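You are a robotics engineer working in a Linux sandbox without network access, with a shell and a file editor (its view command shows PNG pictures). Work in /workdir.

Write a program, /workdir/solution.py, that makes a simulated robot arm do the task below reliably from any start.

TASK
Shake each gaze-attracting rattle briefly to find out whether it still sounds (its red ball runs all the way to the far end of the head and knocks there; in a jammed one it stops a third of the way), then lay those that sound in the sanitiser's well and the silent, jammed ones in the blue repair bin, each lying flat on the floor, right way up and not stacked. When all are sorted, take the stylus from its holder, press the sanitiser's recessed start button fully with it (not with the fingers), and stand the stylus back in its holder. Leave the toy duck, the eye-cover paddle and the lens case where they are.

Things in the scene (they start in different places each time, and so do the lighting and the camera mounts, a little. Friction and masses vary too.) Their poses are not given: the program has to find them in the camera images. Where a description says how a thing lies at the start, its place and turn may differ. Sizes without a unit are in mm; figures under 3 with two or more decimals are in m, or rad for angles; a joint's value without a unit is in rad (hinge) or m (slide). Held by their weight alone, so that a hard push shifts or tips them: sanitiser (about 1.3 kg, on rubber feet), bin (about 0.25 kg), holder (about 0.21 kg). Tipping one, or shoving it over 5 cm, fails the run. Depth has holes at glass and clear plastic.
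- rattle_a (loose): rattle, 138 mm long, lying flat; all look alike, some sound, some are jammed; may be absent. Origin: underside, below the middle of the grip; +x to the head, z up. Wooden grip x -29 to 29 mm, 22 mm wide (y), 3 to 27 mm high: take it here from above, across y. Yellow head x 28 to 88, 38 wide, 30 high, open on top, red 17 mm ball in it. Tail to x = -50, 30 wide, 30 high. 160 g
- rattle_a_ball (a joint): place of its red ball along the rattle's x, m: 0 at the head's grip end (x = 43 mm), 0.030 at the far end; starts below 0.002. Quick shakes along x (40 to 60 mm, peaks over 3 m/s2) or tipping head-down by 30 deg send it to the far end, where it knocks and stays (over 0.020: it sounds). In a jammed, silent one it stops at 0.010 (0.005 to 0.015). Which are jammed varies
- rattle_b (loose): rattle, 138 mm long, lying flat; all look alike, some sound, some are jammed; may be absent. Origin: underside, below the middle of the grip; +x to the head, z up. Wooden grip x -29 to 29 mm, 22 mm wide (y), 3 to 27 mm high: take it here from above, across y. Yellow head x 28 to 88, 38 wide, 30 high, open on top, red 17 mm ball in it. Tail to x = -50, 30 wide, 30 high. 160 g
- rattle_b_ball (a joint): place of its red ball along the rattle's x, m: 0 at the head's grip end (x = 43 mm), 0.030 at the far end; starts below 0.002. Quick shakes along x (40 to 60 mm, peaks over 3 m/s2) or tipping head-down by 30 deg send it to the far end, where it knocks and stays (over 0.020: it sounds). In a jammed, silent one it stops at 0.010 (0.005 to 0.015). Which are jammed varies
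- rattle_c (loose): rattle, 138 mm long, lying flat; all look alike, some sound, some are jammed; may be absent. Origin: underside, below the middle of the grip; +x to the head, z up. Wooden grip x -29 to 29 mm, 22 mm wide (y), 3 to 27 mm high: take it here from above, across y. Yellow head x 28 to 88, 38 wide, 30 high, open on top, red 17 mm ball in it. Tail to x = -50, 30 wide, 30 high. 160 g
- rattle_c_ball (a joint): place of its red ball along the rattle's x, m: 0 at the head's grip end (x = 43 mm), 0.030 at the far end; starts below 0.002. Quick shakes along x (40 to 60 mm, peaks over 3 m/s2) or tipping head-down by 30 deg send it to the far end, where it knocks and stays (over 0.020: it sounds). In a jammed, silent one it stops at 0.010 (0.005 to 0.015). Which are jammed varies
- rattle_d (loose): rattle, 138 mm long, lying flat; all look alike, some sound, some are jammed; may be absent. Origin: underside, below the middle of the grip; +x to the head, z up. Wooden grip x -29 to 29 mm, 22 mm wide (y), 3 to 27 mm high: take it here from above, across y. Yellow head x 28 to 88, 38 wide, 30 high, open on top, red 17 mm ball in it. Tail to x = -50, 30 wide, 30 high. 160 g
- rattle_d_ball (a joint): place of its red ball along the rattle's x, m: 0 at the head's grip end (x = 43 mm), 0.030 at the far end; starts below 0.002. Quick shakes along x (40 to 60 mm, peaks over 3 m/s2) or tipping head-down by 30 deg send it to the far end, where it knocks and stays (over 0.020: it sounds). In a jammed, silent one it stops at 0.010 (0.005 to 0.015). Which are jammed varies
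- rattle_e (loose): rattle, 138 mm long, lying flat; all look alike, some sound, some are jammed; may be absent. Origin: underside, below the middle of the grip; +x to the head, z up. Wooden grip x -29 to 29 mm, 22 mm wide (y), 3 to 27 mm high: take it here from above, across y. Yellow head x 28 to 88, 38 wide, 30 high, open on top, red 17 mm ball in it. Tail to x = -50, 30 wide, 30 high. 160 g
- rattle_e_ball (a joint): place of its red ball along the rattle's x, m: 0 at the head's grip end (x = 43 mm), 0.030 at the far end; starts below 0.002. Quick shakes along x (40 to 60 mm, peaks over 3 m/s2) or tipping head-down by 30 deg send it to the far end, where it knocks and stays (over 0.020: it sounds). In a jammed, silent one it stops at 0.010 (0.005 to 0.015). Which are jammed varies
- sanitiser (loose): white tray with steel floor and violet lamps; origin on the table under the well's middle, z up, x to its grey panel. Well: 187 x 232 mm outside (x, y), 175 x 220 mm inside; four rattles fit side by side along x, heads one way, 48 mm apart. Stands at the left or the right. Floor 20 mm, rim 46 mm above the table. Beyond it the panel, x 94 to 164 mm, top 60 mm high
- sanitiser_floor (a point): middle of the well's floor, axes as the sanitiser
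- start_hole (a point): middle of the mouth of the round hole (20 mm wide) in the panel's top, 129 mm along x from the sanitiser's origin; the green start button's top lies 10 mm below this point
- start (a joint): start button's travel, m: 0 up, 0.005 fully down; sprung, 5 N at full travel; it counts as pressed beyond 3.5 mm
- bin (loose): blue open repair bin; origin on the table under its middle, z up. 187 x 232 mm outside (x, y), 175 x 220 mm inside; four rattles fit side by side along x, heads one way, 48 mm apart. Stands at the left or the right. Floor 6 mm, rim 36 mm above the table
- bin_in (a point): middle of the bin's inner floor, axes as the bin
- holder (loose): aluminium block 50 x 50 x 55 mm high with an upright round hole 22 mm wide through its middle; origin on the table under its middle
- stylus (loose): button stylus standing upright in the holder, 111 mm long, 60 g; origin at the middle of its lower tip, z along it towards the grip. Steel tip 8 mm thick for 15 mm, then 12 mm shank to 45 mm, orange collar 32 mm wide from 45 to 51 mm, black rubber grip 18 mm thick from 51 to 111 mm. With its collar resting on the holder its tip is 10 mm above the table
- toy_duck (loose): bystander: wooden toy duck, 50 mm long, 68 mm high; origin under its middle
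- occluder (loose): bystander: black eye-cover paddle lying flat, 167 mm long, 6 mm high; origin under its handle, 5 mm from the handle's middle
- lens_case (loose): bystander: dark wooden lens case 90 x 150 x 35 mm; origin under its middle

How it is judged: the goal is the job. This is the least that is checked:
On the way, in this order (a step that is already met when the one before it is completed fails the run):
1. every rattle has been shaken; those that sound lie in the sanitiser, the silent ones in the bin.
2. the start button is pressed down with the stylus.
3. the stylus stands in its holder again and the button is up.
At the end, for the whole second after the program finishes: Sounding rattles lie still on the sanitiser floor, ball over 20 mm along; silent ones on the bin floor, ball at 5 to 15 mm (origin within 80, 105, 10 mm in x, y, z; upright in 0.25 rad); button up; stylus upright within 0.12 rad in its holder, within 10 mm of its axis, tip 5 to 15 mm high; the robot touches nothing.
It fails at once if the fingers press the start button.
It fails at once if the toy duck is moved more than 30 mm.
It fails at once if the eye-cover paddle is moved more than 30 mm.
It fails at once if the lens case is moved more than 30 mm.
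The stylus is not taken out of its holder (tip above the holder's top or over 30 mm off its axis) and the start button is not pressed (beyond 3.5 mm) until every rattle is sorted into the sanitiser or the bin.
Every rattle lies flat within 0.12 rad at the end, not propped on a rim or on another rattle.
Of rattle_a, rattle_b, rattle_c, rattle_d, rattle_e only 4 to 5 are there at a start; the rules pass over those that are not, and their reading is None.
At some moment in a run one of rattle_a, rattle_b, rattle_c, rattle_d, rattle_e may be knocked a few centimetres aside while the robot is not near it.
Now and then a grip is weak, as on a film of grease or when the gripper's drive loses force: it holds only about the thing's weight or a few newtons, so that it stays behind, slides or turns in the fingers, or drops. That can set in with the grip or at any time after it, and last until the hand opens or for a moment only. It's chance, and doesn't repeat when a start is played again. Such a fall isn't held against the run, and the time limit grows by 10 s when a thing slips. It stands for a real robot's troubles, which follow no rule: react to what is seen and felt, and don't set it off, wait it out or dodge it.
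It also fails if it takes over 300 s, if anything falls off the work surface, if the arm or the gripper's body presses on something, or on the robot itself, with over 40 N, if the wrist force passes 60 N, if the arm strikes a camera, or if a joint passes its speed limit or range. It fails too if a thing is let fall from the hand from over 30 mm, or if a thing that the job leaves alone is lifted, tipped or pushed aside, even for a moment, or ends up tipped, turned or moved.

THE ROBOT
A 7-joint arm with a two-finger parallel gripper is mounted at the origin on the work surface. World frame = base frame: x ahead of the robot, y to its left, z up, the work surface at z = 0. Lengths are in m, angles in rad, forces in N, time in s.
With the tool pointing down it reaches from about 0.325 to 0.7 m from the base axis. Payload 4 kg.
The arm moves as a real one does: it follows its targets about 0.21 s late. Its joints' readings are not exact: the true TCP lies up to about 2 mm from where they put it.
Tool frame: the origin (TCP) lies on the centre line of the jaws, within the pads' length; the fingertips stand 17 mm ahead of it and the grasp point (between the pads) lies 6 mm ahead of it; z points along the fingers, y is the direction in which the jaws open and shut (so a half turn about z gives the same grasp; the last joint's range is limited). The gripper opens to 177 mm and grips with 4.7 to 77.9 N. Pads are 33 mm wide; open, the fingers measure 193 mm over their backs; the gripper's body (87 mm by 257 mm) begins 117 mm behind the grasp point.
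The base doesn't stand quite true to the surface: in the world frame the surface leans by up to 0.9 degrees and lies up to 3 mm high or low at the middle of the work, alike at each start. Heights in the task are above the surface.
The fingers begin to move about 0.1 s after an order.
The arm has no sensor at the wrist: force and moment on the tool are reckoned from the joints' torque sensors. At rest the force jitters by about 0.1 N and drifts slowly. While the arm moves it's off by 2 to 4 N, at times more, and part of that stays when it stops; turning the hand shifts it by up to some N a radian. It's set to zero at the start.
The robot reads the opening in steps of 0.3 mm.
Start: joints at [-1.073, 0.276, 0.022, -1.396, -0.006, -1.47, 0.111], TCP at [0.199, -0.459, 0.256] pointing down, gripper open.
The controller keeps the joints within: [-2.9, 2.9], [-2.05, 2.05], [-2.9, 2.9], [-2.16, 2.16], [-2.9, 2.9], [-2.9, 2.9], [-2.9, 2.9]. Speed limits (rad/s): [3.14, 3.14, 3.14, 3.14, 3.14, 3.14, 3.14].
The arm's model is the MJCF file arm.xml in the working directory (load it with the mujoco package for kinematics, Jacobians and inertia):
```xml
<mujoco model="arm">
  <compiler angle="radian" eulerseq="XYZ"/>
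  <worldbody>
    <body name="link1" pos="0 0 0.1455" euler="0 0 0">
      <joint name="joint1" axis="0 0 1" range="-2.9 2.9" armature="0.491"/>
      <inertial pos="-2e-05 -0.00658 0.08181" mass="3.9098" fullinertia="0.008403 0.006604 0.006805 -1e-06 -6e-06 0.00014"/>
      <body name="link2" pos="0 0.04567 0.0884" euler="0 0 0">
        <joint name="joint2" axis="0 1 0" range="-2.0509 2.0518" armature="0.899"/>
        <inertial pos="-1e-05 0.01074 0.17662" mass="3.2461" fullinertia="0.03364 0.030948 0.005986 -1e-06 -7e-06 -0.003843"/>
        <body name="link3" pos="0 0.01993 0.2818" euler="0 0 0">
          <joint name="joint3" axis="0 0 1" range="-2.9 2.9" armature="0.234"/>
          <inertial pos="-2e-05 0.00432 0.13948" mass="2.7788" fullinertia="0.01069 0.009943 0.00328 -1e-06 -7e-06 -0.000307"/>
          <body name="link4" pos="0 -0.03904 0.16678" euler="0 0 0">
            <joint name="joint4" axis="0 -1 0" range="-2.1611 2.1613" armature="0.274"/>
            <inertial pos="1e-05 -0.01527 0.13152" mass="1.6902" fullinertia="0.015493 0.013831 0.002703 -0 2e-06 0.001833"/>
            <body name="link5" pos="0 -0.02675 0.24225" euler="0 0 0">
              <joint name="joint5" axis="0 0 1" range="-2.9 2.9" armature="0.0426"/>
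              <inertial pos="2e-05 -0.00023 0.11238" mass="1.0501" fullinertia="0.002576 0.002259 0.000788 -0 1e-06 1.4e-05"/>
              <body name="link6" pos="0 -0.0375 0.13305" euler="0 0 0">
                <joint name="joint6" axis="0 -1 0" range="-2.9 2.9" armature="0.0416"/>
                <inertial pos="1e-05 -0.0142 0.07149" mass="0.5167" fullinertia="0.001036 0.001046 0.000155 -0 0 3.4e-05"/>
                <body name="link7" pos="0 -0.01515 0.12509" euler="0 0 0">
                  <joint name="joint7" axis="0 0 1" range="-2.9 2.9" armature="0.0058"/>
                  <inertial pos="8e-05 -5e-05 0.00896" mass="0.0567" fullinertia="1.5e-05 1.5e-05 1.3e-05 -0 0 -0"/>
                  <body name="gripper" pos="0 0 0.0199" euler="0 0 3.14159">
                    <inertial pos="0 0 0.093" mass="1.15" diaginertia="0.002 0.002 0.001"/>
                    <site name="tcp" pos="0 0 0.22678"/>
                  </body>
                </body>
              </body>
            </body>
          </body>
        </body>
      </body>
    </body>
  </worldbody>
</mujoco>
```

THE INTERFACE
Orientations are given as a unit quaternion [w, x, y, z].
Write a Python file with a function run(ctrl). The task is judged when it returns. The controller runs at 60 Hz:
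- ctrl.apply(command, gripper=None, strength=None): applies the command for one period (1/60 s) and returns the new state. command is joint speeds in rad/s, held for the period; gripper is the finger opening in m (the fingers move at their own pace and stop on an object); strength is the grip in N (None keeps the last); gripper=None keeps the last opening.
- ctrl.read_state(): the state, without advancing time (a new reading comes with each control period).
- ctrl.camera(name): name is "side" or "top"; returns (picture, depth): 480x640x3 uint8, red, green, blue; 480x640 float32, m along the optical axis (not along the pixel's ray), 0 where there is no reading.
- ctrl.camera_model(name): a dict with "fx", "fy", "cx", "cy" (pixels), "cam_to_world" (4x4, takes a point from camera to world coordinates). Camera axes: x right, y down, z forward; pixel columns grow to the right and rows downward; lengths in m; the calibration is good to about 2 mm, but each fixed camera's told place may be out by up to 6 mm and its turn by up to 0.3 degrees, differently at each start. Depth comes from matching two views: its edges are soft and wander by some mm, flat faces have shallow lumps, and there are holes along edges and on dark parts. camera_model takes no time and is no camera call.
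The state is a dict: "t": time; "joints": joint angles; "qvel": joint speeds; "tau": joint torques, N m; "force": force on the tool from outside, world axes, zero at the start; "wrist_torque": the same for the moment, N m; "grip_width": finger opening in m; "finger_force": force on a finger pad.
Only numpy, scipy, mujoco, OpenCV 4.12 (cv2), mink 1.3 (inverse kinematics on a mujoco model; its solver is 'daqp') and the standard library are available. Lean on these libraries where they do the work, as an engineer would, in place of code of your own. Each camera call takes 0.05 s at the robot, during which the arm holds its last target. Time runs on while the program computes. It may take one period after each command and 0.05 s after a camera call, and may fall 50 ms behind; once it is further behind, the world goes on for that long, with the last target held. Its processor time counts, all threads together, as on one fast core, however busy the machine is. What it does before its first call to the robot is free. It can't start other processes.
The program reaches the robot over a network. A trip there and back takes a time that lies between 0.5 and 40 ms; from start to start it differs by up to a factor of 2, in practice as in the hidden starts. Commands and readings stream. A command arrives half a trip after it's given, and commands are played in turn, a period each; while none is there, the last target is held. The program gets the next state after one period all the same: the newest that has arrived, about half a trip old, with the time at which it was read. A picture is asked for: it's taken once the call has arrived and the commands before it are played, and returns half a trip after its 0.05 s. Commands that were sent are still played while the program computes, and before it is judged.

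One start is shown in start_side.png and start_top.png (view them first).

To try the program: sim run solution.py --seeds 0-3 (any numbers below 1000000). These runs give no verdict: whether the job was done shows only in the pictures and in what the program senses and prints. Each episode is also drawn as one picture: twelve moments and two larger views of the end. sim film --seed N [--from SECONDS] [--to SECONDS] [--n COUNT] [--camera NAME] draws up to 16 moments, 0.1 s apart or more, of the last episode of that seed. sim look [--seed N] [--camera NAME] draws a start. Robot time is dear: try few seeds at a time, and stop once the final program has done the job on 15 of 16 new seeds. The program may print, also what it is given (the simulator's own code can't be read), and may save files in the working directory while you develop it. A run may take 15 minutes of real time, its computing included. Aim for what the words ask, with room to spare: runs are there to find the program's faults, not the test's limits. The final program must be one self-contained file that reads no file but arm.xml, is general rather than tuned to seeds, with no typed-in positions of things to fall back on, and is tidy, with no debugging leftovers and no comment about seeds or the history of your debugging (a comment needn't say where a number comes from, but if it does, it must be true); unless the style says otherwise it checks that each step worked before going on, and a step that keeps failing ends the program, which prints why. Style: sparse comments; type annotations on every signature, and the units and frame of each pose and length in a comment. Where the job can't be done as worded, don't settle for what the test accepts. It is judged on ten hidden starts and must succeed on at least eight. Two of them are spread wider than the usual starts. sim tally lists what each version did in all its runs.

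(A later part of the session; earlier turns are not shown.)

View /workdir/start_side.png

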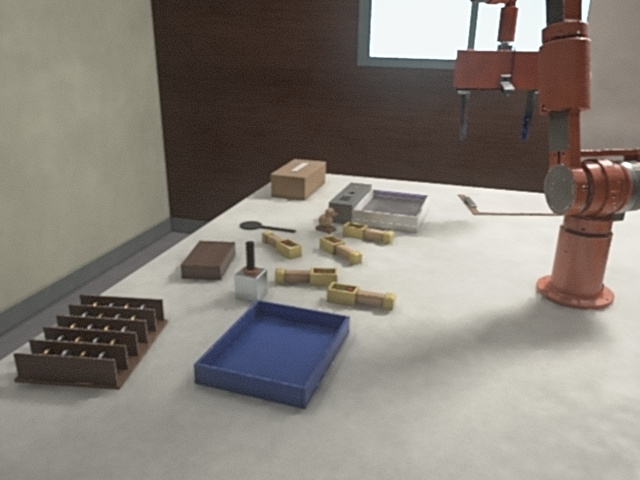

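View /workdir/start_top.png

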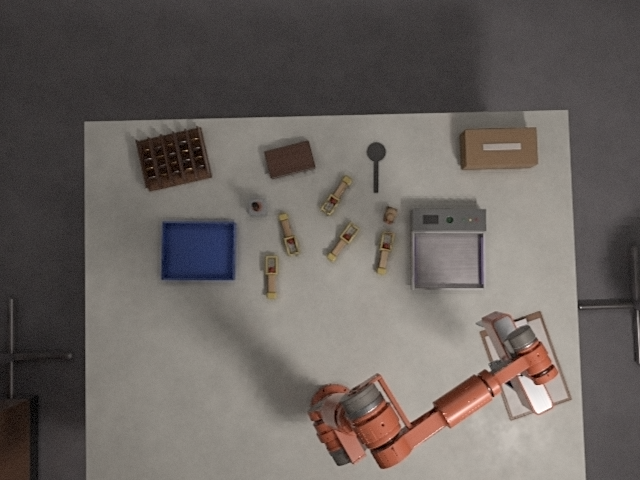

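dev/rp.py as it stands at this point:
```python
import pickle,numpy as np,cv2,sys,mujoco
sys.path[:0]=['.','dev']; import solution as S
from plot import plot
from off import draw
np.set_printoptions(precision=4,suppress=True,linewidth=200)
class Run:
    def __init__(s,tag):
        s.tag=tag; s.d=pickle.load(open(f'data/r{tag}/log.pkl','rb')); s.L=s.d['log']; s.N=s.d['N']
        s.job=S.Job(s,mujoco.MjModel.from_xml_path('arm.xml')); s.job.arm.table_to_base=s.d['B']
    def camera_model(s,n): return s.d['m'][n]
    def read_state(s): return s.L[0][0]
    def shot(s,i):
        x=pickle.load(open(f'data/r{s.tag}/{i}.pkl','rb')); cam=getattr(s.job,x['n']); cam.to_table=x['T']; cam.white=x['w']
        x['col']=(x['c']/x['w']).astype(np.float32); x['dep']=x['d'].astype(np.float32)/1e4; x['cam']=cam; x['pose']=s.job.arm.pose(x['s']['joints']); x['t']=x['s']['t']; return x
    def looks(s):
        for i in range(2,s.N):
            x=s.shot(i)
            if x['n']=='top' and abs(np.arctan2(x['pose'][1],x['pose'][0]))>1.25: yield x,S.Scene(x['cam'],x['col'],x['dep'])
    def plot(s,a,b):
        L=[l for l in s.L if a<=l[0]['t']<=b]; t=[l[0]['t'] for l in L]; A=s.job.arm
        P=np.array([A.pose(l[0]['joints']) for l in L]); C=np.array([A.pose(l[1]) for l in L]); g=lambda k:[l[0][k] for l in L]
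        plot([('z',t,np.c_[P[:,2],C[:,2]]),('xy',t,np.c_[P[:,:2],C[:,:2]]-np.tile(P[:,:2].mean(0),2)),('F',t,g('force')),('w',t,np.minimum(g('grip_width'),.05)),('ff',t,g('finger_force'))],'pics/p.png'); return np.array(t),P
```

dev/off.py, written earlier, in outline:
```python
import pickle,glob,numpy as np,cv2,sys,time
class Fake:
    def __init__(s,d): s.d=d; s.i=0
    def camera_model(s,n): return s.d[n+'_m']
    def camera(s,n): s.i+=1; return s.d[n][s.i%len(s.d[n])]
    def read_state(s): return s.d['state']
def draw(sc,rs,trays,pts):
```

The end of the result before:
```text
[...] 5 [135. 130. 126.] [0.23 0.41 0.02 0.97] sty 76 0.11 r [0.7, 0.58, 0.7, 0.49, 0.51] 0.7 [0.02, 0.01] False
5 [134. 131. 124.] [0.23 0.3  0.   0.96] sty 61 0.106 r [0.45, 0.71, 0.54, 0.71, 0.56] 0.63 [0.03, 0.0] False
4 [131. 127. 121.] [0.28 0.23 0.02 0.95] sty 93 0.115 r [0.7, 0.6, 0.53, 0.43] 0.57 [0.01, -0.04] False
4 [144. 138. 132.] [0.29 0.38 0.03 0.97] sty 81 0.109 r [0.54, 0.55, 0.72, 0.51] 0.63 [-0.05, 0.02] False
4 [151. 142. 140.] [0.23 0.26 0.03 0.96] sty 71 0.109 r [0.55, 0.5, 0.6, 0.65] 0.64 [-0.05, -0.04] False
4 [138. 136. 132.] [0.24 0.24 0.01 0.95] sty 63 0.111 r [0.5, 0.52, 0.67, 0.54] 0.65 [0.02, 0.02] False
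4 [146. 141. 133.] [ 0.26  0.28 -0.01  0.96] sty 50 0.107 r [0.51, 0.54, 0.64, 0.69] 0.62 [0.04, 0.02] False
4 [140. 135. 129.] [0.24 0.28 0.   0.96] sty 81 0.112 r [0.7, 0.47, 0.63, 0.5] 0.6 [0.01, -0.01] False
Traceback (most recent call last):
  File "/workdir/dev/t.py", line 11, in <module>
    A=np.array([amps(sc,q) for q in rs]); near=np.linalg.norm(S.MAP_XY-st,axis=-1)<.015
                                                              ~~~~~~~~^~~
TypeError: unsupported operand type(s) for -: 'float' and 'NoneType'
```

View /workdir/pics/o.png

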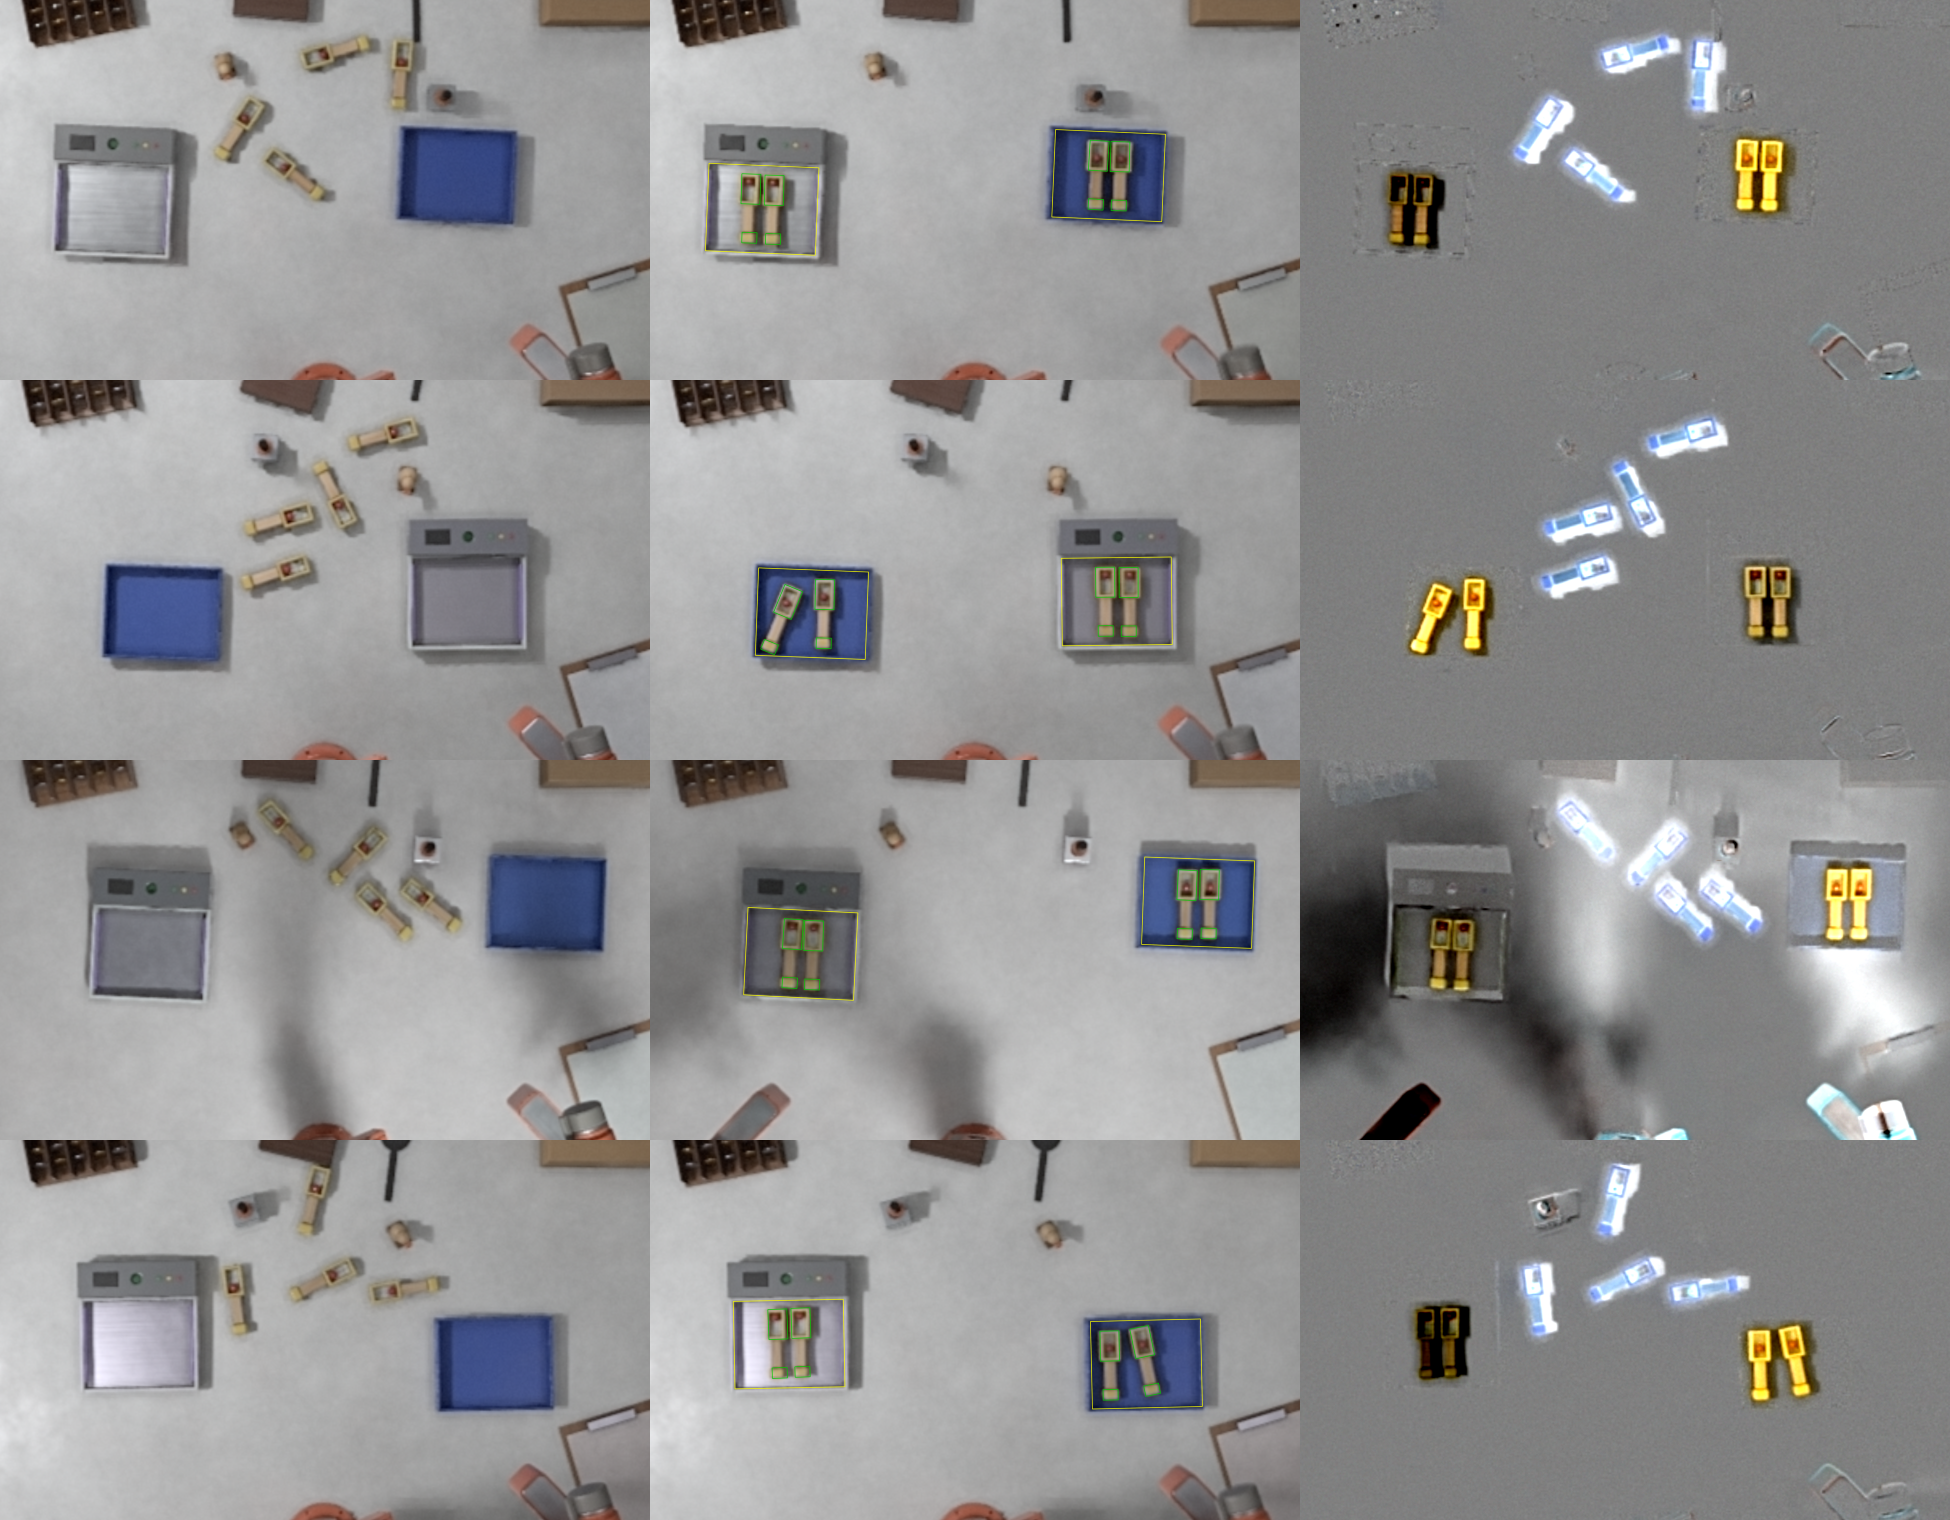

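```bash
cd /workdir; cat > dev/t2.py <<'E'
from rp import *
from off import Fake
import glob
o=[]
for f in sorted(glob.glob('data/cap*')):
    j=S.Job(Fake(pickle.load(open(f,'rb'))),mujoco.MjModel.from_xml_path('arm.xml')); c,D=j.top.shoot(4); j.top.level(c,D)
    sc=S.Scene(j.top,c/j.top.white,D); st=sc.stylus_in_holder()
    p=S.best_place(cv2.blur(sc.height,(5,5)),(abs(S.MAP_XY-[.58,0])<[.16,.3]).all(-1))
    P=p+np.stack(np.meshgrid(np.arange(.04,-.04,-.0005),np.arange(.04,-.04,-.0005),indexing='ij'),-1)
    col=sc.camera.sample(sc.colour,P,.09); print(f,st,p,col.max(-1).min().round(2))
    h=cv2.applyColorMap(np.clip(S.lookup(sc.height,P)*2000,0,255).astype(np.uint8),cv2.COLORMAP_TURBO)[...,::-1]
    o.append(np.vstack([col*170,h]))
cv2.imwrite('pics/o2.png',np.clip(np.vstack([np.hstack(o[:11]),np.hstack(o[11:22])]),0,255).astype(np.uint8)[...,::-1])
E
python dev/t2.py
```

View /workdir/pics/o2.png

```text
data/cap0_907.pkl [ 0.6219 -0.2358] [ 0.624 -0.23 ] 0.12
data/cap10_2068.pkl [ 0.628  -0.2292] [ 0.632 -0.228] 0.12
data/cap11_2014.pkl [0.6016 0.1538] [0.6   0.152] 0.18
data/cap12_2114.pkl [ 0.5714 -0.1055] [ 0.572 -0.1  ] 0.22
data/cap13_2117.pkl [0.6956 0.1691] [0.69 0.17] 0.17
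data/cap14_3277.pkl [0.5264 0.1803] [0.528 0.182] 0.15
data/cap15_3388.pkl [0.6266 0.1366] [0.626 0.138] 0.15
data/cap16_3474.pkl [0.5894 0.1088] [0.588 0.108] 0.18
data/cap17_3515.pkl [ 0.5795 -0.2745] [ 0.582 -0.276] 0.14
data/cap18_4744.pkl [ 0.6462 -0.2732] [ 0.644 -0.272] 0.19
data/cap19_4657.pkl [0.6256 0.2704] [0.628 0.278] 0.17
data/cap1_905.pkl [ 0.5416 -0.0855] [ 0.54 -0.08] 0.19
data/cap20_4834.pkl [ 0.5086 -0.2501] [ 0.51  -0.244] 0.11
data/cap21_4838.pkl [ 0.5092 -0.2138] [ 0.51 -0.21] 0.14
data/cap2_906.pkl [0.6707 0.1125] [0.672 0.116] 0.12
data/cap3_903.pkl [0.6302 0.1373] [0.628 0.138] 0.22
data/cap4_2936.pkl [ 0.6254 -0.2063] [ 0.622 -0.204] 0.06
data/cap5_2939.pkl [0.6672 0.1614] [0.664 0.164] 0.15
data/cap6_749.pkl [0.6133 0.2759] [0.614 0.276] 0.22
data/cap7_746.pkl [ 0.7069 -0.1378] [ 0.706 -0.136] 0.16
data/cap8_748.pkl None [ 0.614 -0.11 ] 0.31
data/cap9_745.pkl None [0.618 0.262] 0.36
```

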